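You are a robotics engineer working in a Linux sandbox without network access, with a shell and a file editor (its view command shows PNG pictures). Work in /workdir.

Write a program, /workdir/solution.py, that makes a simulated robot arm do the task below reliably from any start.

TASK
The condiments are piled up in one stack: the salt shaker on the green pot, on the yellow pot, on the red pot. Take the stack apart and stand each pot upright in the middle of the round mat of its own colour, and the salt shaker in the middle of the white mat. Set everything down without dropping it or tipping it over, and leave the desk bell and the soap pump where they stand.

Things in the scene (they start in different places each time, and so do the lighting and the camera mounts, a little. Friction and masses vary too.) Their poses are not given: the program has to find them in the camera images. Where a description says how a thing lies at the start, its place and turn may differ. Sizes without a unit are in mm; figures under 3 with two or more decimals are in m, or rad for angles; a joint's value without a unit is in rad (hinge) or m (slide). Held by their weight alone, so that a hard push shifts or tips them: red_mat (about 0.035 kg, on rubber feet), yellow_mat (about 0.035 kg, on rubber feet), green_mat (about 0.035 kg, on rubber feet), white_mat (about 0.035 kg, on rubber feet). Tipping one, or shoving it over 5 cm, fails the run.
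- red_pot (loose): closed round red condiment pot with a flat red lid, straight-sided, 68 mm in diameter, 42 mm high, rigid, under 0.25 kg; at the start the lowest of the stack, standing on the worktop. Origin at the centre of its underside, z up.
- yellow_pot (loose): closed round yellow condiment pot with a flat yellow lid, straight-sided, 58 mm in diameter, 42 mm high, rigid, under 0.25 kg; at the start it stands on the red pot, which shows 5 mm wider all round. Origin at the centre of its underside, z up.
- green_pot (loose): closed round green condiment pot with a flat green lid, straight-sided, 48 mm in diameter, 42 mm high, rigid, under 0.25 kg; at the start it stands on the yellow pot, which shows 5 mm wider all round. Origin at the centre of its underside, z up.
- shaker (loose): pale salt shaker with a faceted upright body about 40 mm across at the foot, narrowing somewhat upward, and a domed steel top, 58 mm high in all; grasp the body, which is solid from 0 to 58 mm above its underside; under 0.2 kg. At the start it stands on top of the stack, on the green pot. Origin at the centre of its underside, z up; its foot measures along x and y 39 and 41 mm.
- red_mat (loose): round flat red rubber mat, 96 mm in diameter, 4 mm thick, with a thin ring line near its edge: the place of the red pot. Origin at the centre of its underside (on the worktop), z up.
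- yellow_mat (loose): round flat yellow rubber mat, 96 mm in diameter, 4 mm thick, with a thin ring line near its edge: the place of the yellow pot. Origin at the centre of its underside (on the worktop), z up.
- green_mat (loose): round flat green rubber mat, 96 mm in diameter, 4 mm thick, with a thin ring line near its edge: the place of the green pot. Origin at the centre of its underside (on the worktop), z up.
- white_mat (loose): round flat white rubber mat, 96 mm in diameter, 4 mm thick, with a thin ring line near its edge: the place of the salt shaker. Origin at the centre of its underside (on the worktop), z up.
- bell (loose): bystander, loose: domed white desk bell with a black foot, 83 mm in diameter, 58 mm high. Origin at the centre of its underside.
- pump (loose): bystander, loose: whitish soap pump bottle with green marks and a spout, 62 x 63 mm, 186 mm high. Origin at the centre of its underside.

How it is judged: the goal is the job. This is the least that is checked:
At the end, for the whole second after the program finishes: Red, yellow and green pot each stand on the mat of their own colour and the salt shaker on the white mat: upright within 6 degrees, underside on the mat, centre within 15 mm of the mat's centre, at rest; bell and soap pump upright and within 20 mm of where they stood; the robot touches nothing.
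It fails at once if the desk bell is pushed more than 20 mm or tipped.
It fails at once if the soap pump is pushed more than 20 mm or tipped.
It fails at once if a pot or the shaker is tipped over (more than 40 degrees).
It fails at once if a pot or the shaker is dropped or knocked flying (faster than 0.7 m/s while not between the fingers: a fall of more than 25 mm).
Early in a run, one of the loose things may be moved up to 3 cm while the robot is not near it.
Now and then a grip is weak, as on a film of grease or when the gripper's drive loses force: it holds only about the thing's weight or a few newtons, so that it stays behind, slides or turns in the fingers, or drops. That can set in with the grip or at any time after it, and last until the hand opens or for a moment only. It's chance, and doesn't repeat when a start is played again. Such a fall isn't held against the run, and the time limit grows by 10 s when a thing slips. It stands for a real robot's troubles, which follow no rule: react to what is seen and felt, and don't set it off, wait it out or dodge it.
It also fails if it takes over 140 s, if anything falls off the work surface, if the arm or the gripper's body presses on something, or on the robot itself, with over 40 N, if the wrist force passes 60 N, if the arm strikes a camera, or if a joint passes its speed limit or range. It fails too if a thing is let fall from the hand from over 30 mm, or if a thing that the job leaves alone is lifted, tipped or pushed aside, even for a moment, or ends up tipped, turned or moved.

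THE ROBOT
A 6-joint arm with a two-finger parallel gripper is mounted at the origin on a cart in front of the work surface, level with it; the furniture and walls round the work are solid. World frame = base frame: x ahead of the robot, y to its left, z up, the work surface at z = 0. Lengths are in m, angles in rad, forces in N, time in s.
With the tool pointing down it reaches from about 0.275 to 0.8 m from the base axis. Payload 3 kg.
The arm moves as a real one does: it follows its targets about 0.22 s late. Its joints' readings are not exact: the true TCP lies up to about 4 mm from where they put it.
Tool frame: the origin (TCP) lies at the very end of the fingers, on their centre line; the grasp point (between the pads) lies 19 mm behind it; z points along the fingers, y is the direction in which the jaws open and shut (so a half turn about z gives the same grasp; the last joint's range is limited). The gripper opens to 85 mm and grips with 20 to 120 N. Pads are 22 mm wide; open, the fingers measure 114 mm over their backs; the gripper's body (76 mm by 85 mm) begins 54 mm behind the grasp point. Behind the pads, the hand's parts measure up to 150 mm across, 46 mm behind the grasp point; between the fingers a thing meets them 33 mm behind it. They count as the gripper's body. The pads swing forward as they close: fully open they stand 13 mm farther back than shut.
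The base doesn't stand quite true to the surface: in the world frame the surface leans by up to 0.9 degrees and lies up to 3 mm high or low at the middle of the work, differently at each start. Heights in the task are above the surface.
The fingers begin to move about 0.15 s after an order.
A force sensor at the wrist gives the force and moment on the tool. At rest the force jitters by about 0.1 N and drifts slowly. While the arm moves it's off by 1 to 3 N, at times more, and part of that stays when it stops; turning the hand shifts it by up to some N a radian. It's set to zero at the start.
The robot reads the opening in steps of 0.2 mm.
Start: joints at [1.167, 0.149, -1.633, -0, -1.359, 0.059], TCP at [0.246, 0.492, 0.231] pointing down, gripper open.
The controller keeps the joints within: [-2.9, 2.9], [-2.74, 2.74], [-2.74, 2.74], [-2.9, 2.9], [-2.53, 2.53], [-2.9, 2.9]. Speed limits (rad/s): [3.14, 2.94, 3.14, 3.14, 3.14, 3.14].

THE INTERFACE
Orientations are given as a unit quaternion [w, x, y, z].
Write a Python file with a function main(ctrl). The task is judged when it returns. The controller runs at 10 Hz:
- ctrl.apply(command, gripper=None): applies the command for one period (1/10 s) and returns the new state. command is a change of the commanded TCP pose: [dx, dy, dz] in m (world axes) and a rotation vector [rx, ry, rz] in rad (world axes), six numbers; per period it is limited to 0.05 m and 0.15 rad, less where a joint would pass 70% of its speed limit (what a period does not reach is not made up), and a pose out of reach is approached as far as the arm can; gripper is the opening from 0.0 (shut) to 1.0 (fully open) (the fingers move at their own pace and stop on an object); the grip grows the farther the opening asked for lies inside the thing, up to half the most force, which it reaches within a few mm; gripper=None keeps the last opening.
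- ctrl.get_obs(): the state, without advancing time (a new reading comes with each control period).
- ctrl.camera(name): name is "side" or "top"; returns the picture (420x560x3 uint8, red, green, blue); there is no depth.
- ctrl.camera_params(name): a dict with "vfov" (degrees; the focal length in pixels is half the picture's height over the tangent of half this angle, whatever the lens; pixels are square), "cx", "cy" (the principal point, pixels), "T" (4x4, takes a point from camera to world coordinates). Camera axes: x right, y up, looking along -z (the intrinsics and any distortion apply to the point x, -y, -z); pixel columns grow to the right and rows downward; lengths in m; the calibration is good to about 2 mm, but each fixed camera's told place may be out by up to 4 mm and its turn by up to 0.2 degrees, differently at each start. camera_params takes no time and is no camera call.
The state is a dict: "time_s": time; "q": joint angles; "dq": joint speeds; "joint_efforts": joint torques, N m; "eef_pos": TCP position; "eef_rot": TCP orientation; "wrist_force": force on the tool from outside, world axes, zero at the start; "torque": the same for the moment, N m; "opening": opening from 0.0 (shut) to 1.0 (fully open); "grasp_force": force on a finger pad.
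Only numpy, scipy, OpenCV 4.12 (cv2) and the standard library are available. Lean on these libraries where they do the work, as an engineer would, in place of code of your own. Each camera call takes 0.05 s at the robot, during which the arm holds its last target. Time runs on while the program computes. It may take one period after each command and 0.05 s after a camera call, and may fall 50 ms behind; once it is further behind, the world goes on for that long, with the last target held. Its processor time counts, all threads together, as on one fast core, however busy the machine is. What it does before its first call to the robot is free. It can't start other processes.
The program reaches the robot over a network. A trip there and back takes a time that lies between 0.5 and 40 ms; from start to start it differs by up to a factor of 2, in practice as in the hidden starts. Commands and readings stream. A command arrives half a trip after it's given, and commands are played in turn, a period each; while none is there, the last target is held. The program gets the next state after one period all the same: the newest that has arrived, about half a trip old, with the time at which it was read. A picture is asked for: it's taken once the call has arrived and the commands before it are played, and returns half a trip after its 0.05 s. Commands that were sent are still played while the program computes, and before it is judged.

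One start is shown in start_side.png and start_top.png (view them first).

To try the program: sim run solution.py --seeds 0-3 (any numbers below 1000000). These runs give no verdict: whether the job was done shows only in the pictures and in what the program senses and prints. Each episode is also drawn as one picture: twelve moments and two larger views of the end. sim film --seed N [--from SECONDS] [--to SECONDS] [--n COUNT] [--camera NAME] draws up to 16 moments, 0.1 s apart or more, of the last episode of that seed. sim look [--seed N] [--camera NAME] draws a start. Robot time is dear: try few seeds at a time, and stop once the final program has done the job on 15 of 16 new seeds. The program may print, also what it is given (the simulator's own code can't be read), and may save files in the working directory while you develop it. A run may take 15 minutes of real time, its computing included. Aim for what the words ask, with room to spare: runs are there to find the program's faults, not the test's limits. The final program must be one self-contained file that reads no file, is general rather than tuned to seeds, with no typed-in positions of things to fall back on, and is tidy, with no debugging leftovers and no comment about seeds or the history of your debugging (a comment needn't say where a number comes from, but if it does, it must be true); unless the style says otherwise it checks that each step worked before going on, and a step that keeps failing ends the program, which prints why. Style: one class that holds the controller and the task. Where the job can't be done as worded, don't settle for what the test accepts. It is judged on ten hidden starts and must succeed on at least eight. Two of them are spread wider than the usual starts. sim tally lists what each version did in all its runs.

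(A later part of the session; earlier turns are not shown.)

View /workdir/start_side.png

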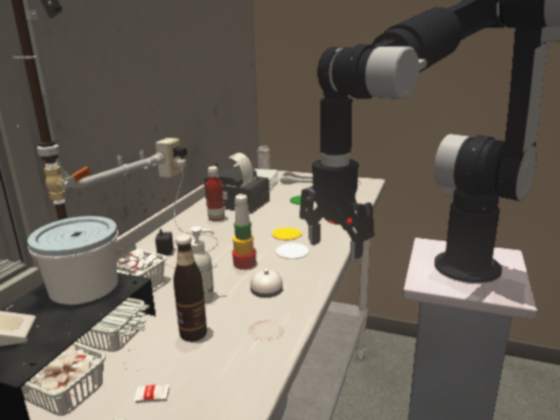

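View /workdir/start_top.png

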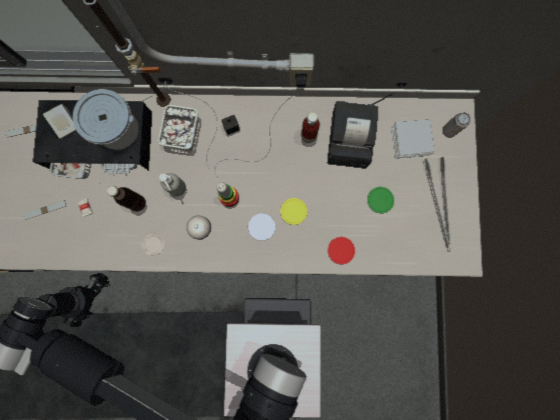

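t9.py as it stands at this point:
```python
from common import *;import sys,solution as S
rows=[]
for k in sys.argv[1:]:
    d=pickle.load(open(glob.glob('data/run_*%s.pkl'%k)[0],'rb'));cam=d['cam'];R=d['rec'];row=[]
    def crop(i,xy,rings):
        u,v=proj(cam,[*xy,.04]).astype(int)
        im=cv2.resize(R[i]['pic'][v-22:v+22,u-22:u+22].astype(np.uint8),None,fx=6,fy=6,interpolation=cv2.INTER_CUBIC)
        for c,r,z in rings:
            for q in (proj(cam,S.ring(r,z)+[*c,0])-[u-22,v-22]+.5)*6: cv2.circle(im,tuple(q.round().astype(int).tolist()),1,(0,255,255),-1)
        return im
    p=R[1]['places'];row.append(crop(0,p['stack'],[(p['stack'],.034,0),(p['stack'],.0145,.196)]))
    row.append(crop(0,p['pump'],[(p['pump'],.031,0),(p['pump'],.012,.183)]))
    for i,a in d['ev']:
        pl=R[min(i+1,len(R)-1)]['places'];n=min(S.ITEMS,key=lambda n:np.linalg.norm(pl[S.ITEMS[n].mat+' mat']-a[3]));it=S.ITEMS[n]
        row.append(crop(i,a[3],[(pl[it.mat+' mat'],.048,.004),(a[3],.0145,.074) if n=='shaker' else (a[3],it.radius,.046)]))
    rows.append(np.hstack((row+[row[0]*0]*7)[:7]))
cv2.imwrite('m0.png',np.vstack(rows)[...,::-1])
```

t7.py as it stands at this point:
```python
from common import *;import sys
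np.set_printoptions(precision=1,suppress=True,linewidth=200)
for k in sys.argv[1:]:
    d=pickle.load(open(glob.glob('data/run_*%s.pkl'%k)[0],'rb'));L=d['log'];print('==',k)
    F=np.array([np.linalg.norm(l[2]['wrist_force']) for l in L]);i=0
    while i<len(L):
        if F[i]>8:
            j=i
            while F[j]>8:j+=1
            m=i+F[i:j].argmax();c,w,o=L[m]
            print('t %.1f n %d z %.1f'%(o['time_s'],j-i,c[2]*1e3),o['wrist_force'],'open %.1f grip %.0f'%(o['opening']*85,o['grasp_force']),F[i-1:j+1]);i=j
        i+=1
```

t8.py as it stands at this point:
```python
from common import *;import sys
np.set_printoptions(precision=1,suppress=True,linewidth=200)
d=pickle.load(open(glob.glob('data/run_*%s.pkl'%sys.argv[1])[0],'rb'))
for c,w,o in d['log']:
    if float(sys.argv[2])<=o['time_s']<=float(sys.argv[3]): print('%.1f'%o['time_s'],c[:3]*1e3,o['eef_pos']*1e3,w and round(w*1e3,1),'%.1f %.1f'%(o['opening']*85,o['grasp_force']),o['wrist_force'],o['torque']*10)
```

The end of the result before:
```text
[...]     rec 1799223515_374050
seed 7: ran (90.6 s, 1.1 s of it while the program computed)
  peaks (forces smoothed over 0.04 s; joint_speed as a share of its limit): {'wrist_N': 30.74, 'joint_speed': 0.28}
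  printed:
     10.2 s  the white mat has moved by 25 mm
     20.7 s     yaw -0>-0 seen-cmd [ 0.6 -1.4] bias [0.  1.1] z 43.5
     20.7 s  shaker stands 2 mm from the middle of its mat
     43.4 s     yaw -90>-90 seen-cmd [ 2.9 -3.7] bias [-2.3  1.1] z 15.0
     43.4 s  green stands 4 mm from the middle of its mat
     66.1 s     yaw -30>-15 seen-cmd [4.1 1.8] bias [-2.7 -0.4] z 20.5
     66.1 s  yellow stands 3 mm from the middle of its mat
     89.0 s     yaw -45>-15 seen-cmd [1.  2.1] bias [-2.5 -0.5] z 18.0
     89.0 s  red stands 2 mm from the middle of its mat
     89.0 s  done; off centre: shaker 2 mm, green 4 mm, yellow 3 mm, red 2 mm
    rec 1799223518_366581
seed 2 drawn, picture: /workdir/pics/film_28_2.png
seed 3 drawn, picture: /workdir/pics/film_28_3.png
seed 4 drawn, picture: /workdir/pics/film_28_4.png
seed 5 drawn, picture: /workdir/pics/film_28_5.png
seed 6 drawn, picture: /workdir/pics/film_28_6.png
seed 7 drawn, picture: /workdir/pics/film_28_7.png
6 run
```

```bash
cd /workdir; python3 t9.py 355319 353452 388653 350530 374050 366581; python3 t7.py 350530 353452;python3 t8.py 350530 32.5 38; python3 t8.py 355319 7.3 9.8
```

View /workdir/m0.png

View /workdir/pics/film_28_5.png

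```text
== 350530
t 9.9 n 4 z 166.0 [-0.8  0.2 18.3] open 29.6 grip 58 [ 7.  14.8 18.3 18.1 18.2  7.9]
t 20.6 n 2 z 43.0 [-0.8 -1.3  9.8] open 29.3 grip 60 [5.3 9.7 9.9 1.3]
t 33.6 n 1 z 100.0 [-0.8  1.  10.3] open 46.9 grip 27 [ 7.2 10.3  0.6]
t 37.4 n 14 z 105.2 [-0.8  1.1 23. ] open 46.2 grip 59 [ 5.8 10.  13.3 13.3 13.3 13.4 13.4 13.2 13.3 17.  23.  22.9 23.  21.1  9.   1.8]
t 46.6 n 3 z 21.5 [-1.9  0.2 12.5] open 46.0 grip 62 [ 0.7  8.1 11.7 12.6  1.2]
t 59.7 n 13 z 58.7 [-0.3  0.8 25.4] open 56.1 grip 61 [ 4.9  9.4 13.2 13.1 13.2 13.2 13.2 13.2 13.1 18.5 25.3 25.4 25.3 22.8  0.6]
t 74.1 n 2 z 14.0 [-1.1 -0.  13.6] open 56.3 grip 63 [ 7.7 13.6 13.6  0.6]
t 86.2 n 13 z 19.0 [-1.6 -2.1 22.7] open 56.6 grip 60 [ 7.  12.2 15.5 15.8 15.7 15.7 15.8 15.7 15.6 18.3 22.9 22.8 22.7 16.5  2.1]
t 106.1 n 13 z 13.0 [ 0.3  0.4 31.5] open 66.0 grip 63 [ 6.1 11.8 16.3 16.2 16.3 16.2 16.3 16.3 16.2 24.  31.5 31.4 31.4 13.   2. ]
t 116.8 n 3 z 21.5 [-4.9 -0.5 18.9] open 65.8 grip 69 [ 2.1 12.1 18.5 19.5  1.7]
== 353452
t 9.1 n 13 z 166.0 [-0.4  0.2 24.5] open 29.8 grip 58 [ 4.3  8.2 10.   9.8  9.9  9.7  9.2  9.1  9.1 20.  24.5 24.4 19.1  9.1  2.6]
t 18.0 n 2 z 41.0 [-1.7 -3.3 15.4] open 29.6 grip 61 [ 7.5 14.6 15.9  1.8]
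t 30.2 n 12 z 100.0 [ 1.9  0.7 27.8] open 46.2 grip 57 [ 6.  13.8 16.8 16.8 15.5 14.8 14.9 14.9 14.9 23.7 27.8 27.8 27.7  4.5]
t 38.2 n 3 z 17.0 [-1.8  1.9 14.9] open 46.0 grip 62 [ 0.9  9.3 14.3 15.2  1.3]
t 51.0 n 12 z 57.0 [-3.1  1.4 31. ] open 56.3 grip 58 [ 7.8 17.9 21.4 21.4 18.9 18.9 19.  19.  18.9 31.1 25.  25.1 23.3  1.7]
t 60.7 n 2 z 14.5 [-1.1  0.8 11.6] open 56.1 grip 65 [ 6.3 11.3 11.7  1.7]
t 74.4 n 13 z 13.0 [-5.5  0.6 40.2] open 66.3 grip 57 [ 0.5 10.7 24.2 28.2 28.1 25.  25.  23.4 23.3 23.4 40.6 16.  16.1 15.3  2.4]
t 91.4 n 2 z 16.0 [-4.6  1.2 10.6] open 65.8 grip 68 [ 5.2 10.6 11.6  2. ]
32.5 [ 626.9 -342.1   96. ] [ 627.  -341.8   97.8] None 84.1 0.0 [ 0.3 -0.2  0.2] [-0.1 -0.   0.1]
32.6 [ 626.9 -342.1   96. ] [ 627.1 -341.8   97.1] None 84.1 0.0 [ 0.2 -0.2  0.2] [-0.2  0.  -0. ]
32.7 [ 626.9 -342.1   96. ] [ 627.1 -341.9   96.9] 67.0 84.1 0.0 [ 0.2 -0.2  0.1] [-0.   0.1 -0.1]
32.8 [ 626.9 -342.1   96. ] [ 627.1 -341.9   96.8] 62.0 82.7 0.0 [ 0.3 -0.1 -0.2] [-0.  -0.   0.1]
32.9 [ 626.9 -342.1   96. ] [ 627.1 -341.9   96.6] 57.0 69.5 0.0 [ 0.1 -0.3  0. ] [-0.2 -0.2 -0. ]
33.0 [ 626.9 -342.1   96. ] [ 627.1 -341.9   96.6] 52.0 60.7 0.0 [ 0.1 -0.1 -0. ] [-0.2 -0.1  0.1]
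33.1 [ 626.9 -342.1   96. ] [ 627.1 -341.9   96.6] 48.5 55.7 0.1 [ 0.6 -0.7  0.5] [-0.6 -0.6  0.1]
33.2 [ 626.9 -342.1   96. ] [ 627.2 -341.9   96.6] 47.8 50.6 0.7 [ 1.3 -1.5  0.7] [-2.1 -2.   0. ]
33.3 [ 626.9 -342.1   96. ] [ 627.1 -341.9   96.6] 47.1 48.0 0.0 [ 0.7 -0.2 -0.1] [-0.2 -0.4 -0. ]
33.4 [ 626.9 -342.1   96. ] [ 627.2 -341.9   96.7] 46.4 47.3 9.1 [-0.2  0.   3.9] [ 1.4  1.3 -0.1]
33.5 [ 626.9 -342.1  100. ] [ 627.2 -341.9   96.7] None 47.1 23.8 [-0.8  0.7  7.2] [ 2.2  2.5 -0. ]
33.6 [ 626.9 -342.1  100. ] [ 627.2 -341.9   96.7] None 46.9 26.5 [-0.8  1.  10.3] [2.6 2.6 0. ]
33.7 [ 626.9 -342.1  100. ] [ 627.1 -341.9   96.6] None 46.9 26.2 [ 0.5 -0.2 -0.3] [-0.  -0.2 -0. ]
33.8 [ 626.9 -342.1  100. ] [ 627.1 -341.9   96.6] None 47.6 3.4 [ 0.2 -0.2 -0.2] [ 0.2 -0.  -0.1]
33.9 [ 626.9 -342.1  100. ] [ 626.5 -341.6   96.6] None 47.6 2.2 [ 0.4 -0.4 -0.3] [-0.2 -0.4 -0.1]
34.0 [ 626.9 -342.1  100. ] [ 625.9 -341.3   96.6] None 47.6 2.1 [ 0.3 -0.2  0.1] [-0.1 -0.3  0.1]
34.1 [ 626.9 -342.1  100. ] [ 625.7 -341.1   96.6] None 47.6 2.1 [0.3 0.2 0. ] [ 0.  -0.2 -0.1]
34.2 [ 626.9 -342.1  100. ] [ 625.5 -341.1   96.6] 36.0 47.6 2.1 [0.5 0.  0.2] [ 0.1 -0.3 -0. ]
34.3 [ 626.9 -342.1  100. ] [ 625.4 -341.    96.6] 36.0 47.6 2.1 [ 0.5 -0.1 -0. ] [ 0.  -0.3 -0. ]
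34.4 [ 626.9 -342.1  100. ] [ 625.4 -341.    97.2] 36.0 47.6 2.1 [-0.1  0.  -0.5] [0.1 0.2 0. ]
34.5 [ 626.9 -342.1   99.2] [ 626.2 -341.4   98.9] None 47.6 2.1 [0.1 0.3 0.2] [0.1 0.1 0.1]
34.6 [ 626.9 -342.1   98.5] [ 626.8 -341.7   99.9] None 47.6 2.1 [ 0.2  0.1 -0.1] [0.2 0.3 0. ]
34.7 [ 626.9 -342.1   97.7] [ 626.8 -341.7   99.9] None 47.6 2.1 [ 0.1  0.1 -0. ] [0.2 0.1 0. ]
34.8 [ 626.9 -342.1   97. ] [ 626.8 -341.7   99.9] None 47.6 2.1 [ 0.2  0.  -0.1] [ 0.2  0.3 -0. ]
34.9 [ 626.9 -342.1   97. ] [ 626.8 -341.7   99.9] 85.0 47.6 2.1 [ 0.1  0.1 -0.1] [ 0.2 -0.   0. ]
35.0 [ 626.9 -342.1   97. ] [ 626.8 -341.7   99.9] 85.0 49.0 0.0 [ 0.1 -0.  -0.1] [-0. -0. -0.]
35.1 [ 626.9 -342.1   97. ] [ 627.1 -341.8   99.9] 85.0 63.0 0.0 [-0.1  0.1 -0.4] [-0.1 -0.   0. ]
35.2 [ 626.9 -342.1   97. ] [ 627.6 -342.1   99.9] 85.0 76.9 0.0 [ 0.2 -0.1 -0.4] [-0.1 -0.3  0.1]
35.3 [ 626.9 -342.1   97. ] [ 627.8 -342.2   99.9] 85.0 85.0 0.0 [ 0.2 -0.2 -0.3] [-0.2 -0.   0.1]
35.4 [ 626.9 -342.1   97. ] [ 627.9 -342.2   99.9] 85.0 85.0 0.0 [ 0.1 -0.  -0.1] [-0.1 -0.1  0. ]
35.5 [ 626.9 -342.1   96. ] [ 628.  -342.3   99.9] 67.0 85.0 0.0 [ 0.3 -0.1 -0.1] [ 0.  -0.1 -0. ]
35.6 [ 626.9 -342.1   96. ] [ 628.2 -342.4   99.9] 62.0 83.6 0.0 [-0.  -0.1 -0.3] [-0.1 -0.1  0.1]
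35.7 [ 626.9 -342.1   96. ] [ 628.4 -342.5   99.9] 57.0 70.7 0.0 [ 0.1 -0.2  0. ] [ 0.1 -0.  -0.1]
35.8 [ 626.9 -342.1   96. ] [ 628.5 -342.5   99.9] 52.0 60.7 0.0 [ 0.3 -0.1  0.2] [-0.1 -0.   0. ]
35.9 [ 626.9 -342.1   96. ] [ 628.6 -341.9   98.9] 48.5 55.7 0.0 [ 0.5  0.2 -0.2] [-0.  -0.1 -0. ]
36.0 [ 626.9 -342.1   96. ] [ 628.4 -341.5   97.9] 47.8 50.6 0.0 [ 0.2 -0.2 -0.1] [-0.1 -0.2  0. ]
36.1 [ 626.9 -342.1   96. ] [ 627.8 -341.2   96.9] 47.1 48.0 0.0 [ 1.  -0.2  0. ] [-0.3 -0.5 -0. ]
36.2 [ 626.9 -342.1   96. ] [ 627.7 -341.2   96.9] 46.4 47.3 9.0 [0.4 0.3 5.8] [ 1.4  1.1 -0.1]
36.3 [ 626.9 -342.1  100. ] [ 627.7 -341.2   97. ] None 47.1 23.6 [-1.   1.3  9.9] [3.  3.6 0. ]
36.4 [ 626.9 -342.1  100. ] [ 627.7 -341.2   97. ] None 46.9 26.3 [-1.3  1.4 13.1] [ 3.3  3.9 -0.1]
36.5 [ 626.9 -342.1  100. ] [ 627.7 -341.2   97. ] None 46.9 26.3 [-1.3  1.3 13.2] [ 3.2  3.9 -0.1]
36.6 [ 626.9 -342.1  100. ] [ 627.7 -341.2   97. ] None 46.9 26.3 [-1.3  1.4 13.2] [3.3 3.8 0. ]
36.7 [ 626.9 -342.1  100. ] [ 627.7 -341.2   97. ] None 46.9 26.3 [-1.2  1.4 13.2] [3.4 3.8 0. ]
36.8 [ 626.9 -342.1  100. ] [ 627.7 -341.2   97. ] None 46.9 26.3 [-1.2  1.4 13.3] [ 3.3  3.9 -0. ]
36.9 [ 626.9 -342.1  100. ] [ 627.7 -341.2   97. ] None 46.9 26.3 [-1.4  1.4 13. ] [ 3.3  3.6 -0.1]
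37.0 [ 626.9 -342.1  100. ] [ 627.7 -341.2   97. ] 36.0 46.9 26.3 [-1.4  1.4 13.1] [ 3.3  3.8 -0.1]
37.1 [ 626.9 -342.1  100. ] [ 627.8 -341.2   97.2] 36.0 46.2 59.8 [-4.1  1.7 16.4] [ 4.2  7.3 -0. ]
37.2 [ 626.9 -342.1  100. ] [ 627.8 -341.2   97.2] 36.0 46.2 59.4 [-0.9  1.2 23. ] [ 2.9  2.8 -0. ]
37.3 [ 626.9 -342.1  101.7] [ 627.8 -341.2   97.2] None 46.2 59.4 [-0.8  1.1 22.9] [ 3.   2.9 -0.1]
37.4 [ 626.9 -342.1  105.2] [ 627.8 -341.2   97.2] None 46.2 59.4 [-0.8  1.1 23. ] [ 3.1  3.  -0.1]
37.5 [ 626.9 -342.1  110.3] [ 627.7 -341.2   97.2] None 46.2 59.3 [ 3.5 -1.3 20.7] [-2.8 -6.1 -0. ]
37.6 [ 626.9 -342.1  115.5] [ 626.8 -340.7   97.3] None 46.0 59.9 [ 1.7 -1.1  8.8] [-3.4 -4.7 -0. ]
37.7 [ 626.9 -342.1  120.7] [ 624.3 -339.5   98.2] None 46.0 61.4 [-0.2  0.1 -1.8] [-0.1 -0.2 -0. ]
37.8 [ 626.9 -342.1  125.8] [ 624.3 -339.5  104.7] None 46.0 61.4 [-0.4  0.1 -1.2] [-0.1 -0.1  0.1]
37.9 [ 626.9 -342.1  129.3] [ 626.2 -340.4  114.3] None 46.0 61.5 [ 0.4  0.5 -0.4] [-0.2 -0.3  0.1]
38.0 [ 626.9 -342.1  131. ] [ 627.2 -340.9  121.9] None 46.0 61.4 [ 0.4  0.6 -0.3] [-0.1 -0.1 -0.1]
7.4 [532.4 157.6 162. ] [532.6 157.8 162.6] 35.0 42.0 0.0 [-0.2 -0.1  0.1] [-0.1 -0.1 -0.2]
7.5 [532.4 157.6 162. ] [532.6 157.8 162.6] 34.3 37.2 0.0 [-0.3 -0.2  0.2] [-0.   0.1  0.1]
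7.6 [532.4 157.6 162. ] [532.6 157.8 162.6] 33.6 34.6 0.0 [-0.2 -0.1  0.2] [-0.1 -0.1 -0.2]
7.7 [532.4 157.6 162. ] [532.6 157.8 162.6] 32.9 33.7 0.7 [-0.2 -0.5  0.7] [-0.7 -0.   0. ]
7.8 [532.4 157.6 162. ] [532.6 157.8 162.6] 32.2 33.3 5.0 [-0.5 -0.7  3. ] [-1.7  0.5 -0. ]
7.9 [532.4 157.6 166. ] [532.6 157.8 162.7] None 32.6 12.3 [-0.9 -1.2  6.4] [-2.3  1.3 -0.2]
8.0 [532.4 157.6 166. ] [532.6 157.8 162.7] None 32.6 14.2 [-0.9 -1.2  7.7] [-2.6  1.8 -0.1]
8.1 [532.4 157.6 166. ] [532.6 157.8 162.7] None 32.6 14.2 [-1.  -1.2  7.7] [-2.3  1.7 -0.3]
8.2 [532.4 157.6 166. ] [532.6 157.8 162.7] None 32.6 14.2 [-0.9 -1.3  7.6] [-2.5  1.7 -0.2]
8.3 [532.4 157.6 166. ] [532.6 157.8 162.6] None 32.6 14.2 [-0.9 -1.3  7.6] [-2.5  1.6 -0. ]
8.4 [532.4 157.6 166. ] [532.6 157.8 162.7] None 32.6 14.2 [-1.  -1.2  7.5] [-2.5  1.7 -0.1]
8.5 [532.4 157.6 166. ] [532.6 157.8 162.7] None 32.6 14.2 [-0.9 -1.2  7.6] [-2.5  1.7 -0. ]
8.6 [532.4 157.6 166. ] [532.6 157.8 162.7] 22.5 32.6 14.2 [-0.9 -1.2  7.4] [-2.5  1.7 -0.2]
8.7 [532.4 157.6 166. ] [532.7 157.8 162.8] 22.5 31.4 39.5 [-1.5 -1.7 17.5] [-3.6  3.7 -0.5]
8.8 [532.4 157.6 166. ] [532.6 157.7 162.9] 22.5 30.7 57.9 [ 0.  -1.  23.5] [-1.8  0.6 -0.4]
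8.9 [532.4 157.6 167.7] [532.4 157.7 162.6] None 30.2 61.0 [ 1.4 -0.4  8.2] [-0.2 -2.7 -0.2]
9.0 [532.4 157.6 171.2] [532.4 157.7 162.6] None 32.6 7.5 [ 0.3 -0.1  0.7] [ 0.2 -0.5 -0.1]
9.1 [532.4 157.6 176.3] [530.8 157.2 162.6] None 32.8 4.6 [0.1 0.1 0.8] [ 0.8 -0.9 -0.1]
9.2 [532.4 157.6 181.5] [529.8 156.8 164.5] None 32.8 1.5 [-0.1  0.1 -0.9] [0.6 0.2 0. ]
9.3 [532.4 157.6 186.7] [530.9 157.2 170.8] None 31.6 2.9 [ 0.1 -1.  -0.6] [-0.7  0.2  0. ]
9.4 [532.4 157.6 191.8] [532.  157.5 178.1] None 29.8 4.3 [-0.  -1.   1.6] [-1.3  0.   0. ]
9.5 [532.4 157.6 195.3] [532.4 157.7 184.4] None 26.8 0.1 [ 0.4 -0.5  0.6] [-0.2  0.1  0. ]
9.6 [532.4 157.6 197. ] [532.5 157.8 189.5] None 22.4 0.0 [ 0.2 -0.9 -0.3] [-0.  0.  0.]
9.7 [532.4 157.6 197. ] [532.6 157.8 193.4] 85.0 22.4 0.0 [ 0.1 -0.1  0.2] [ 0.1 -0.1  0.1]
9.8 [532.4 157.6 197. ] [532.6 157.8 195.8] 85.0 23.8 0.0 [-0.2 -0.5 -0. ] [ 0.  -0.1 -0. ]
```

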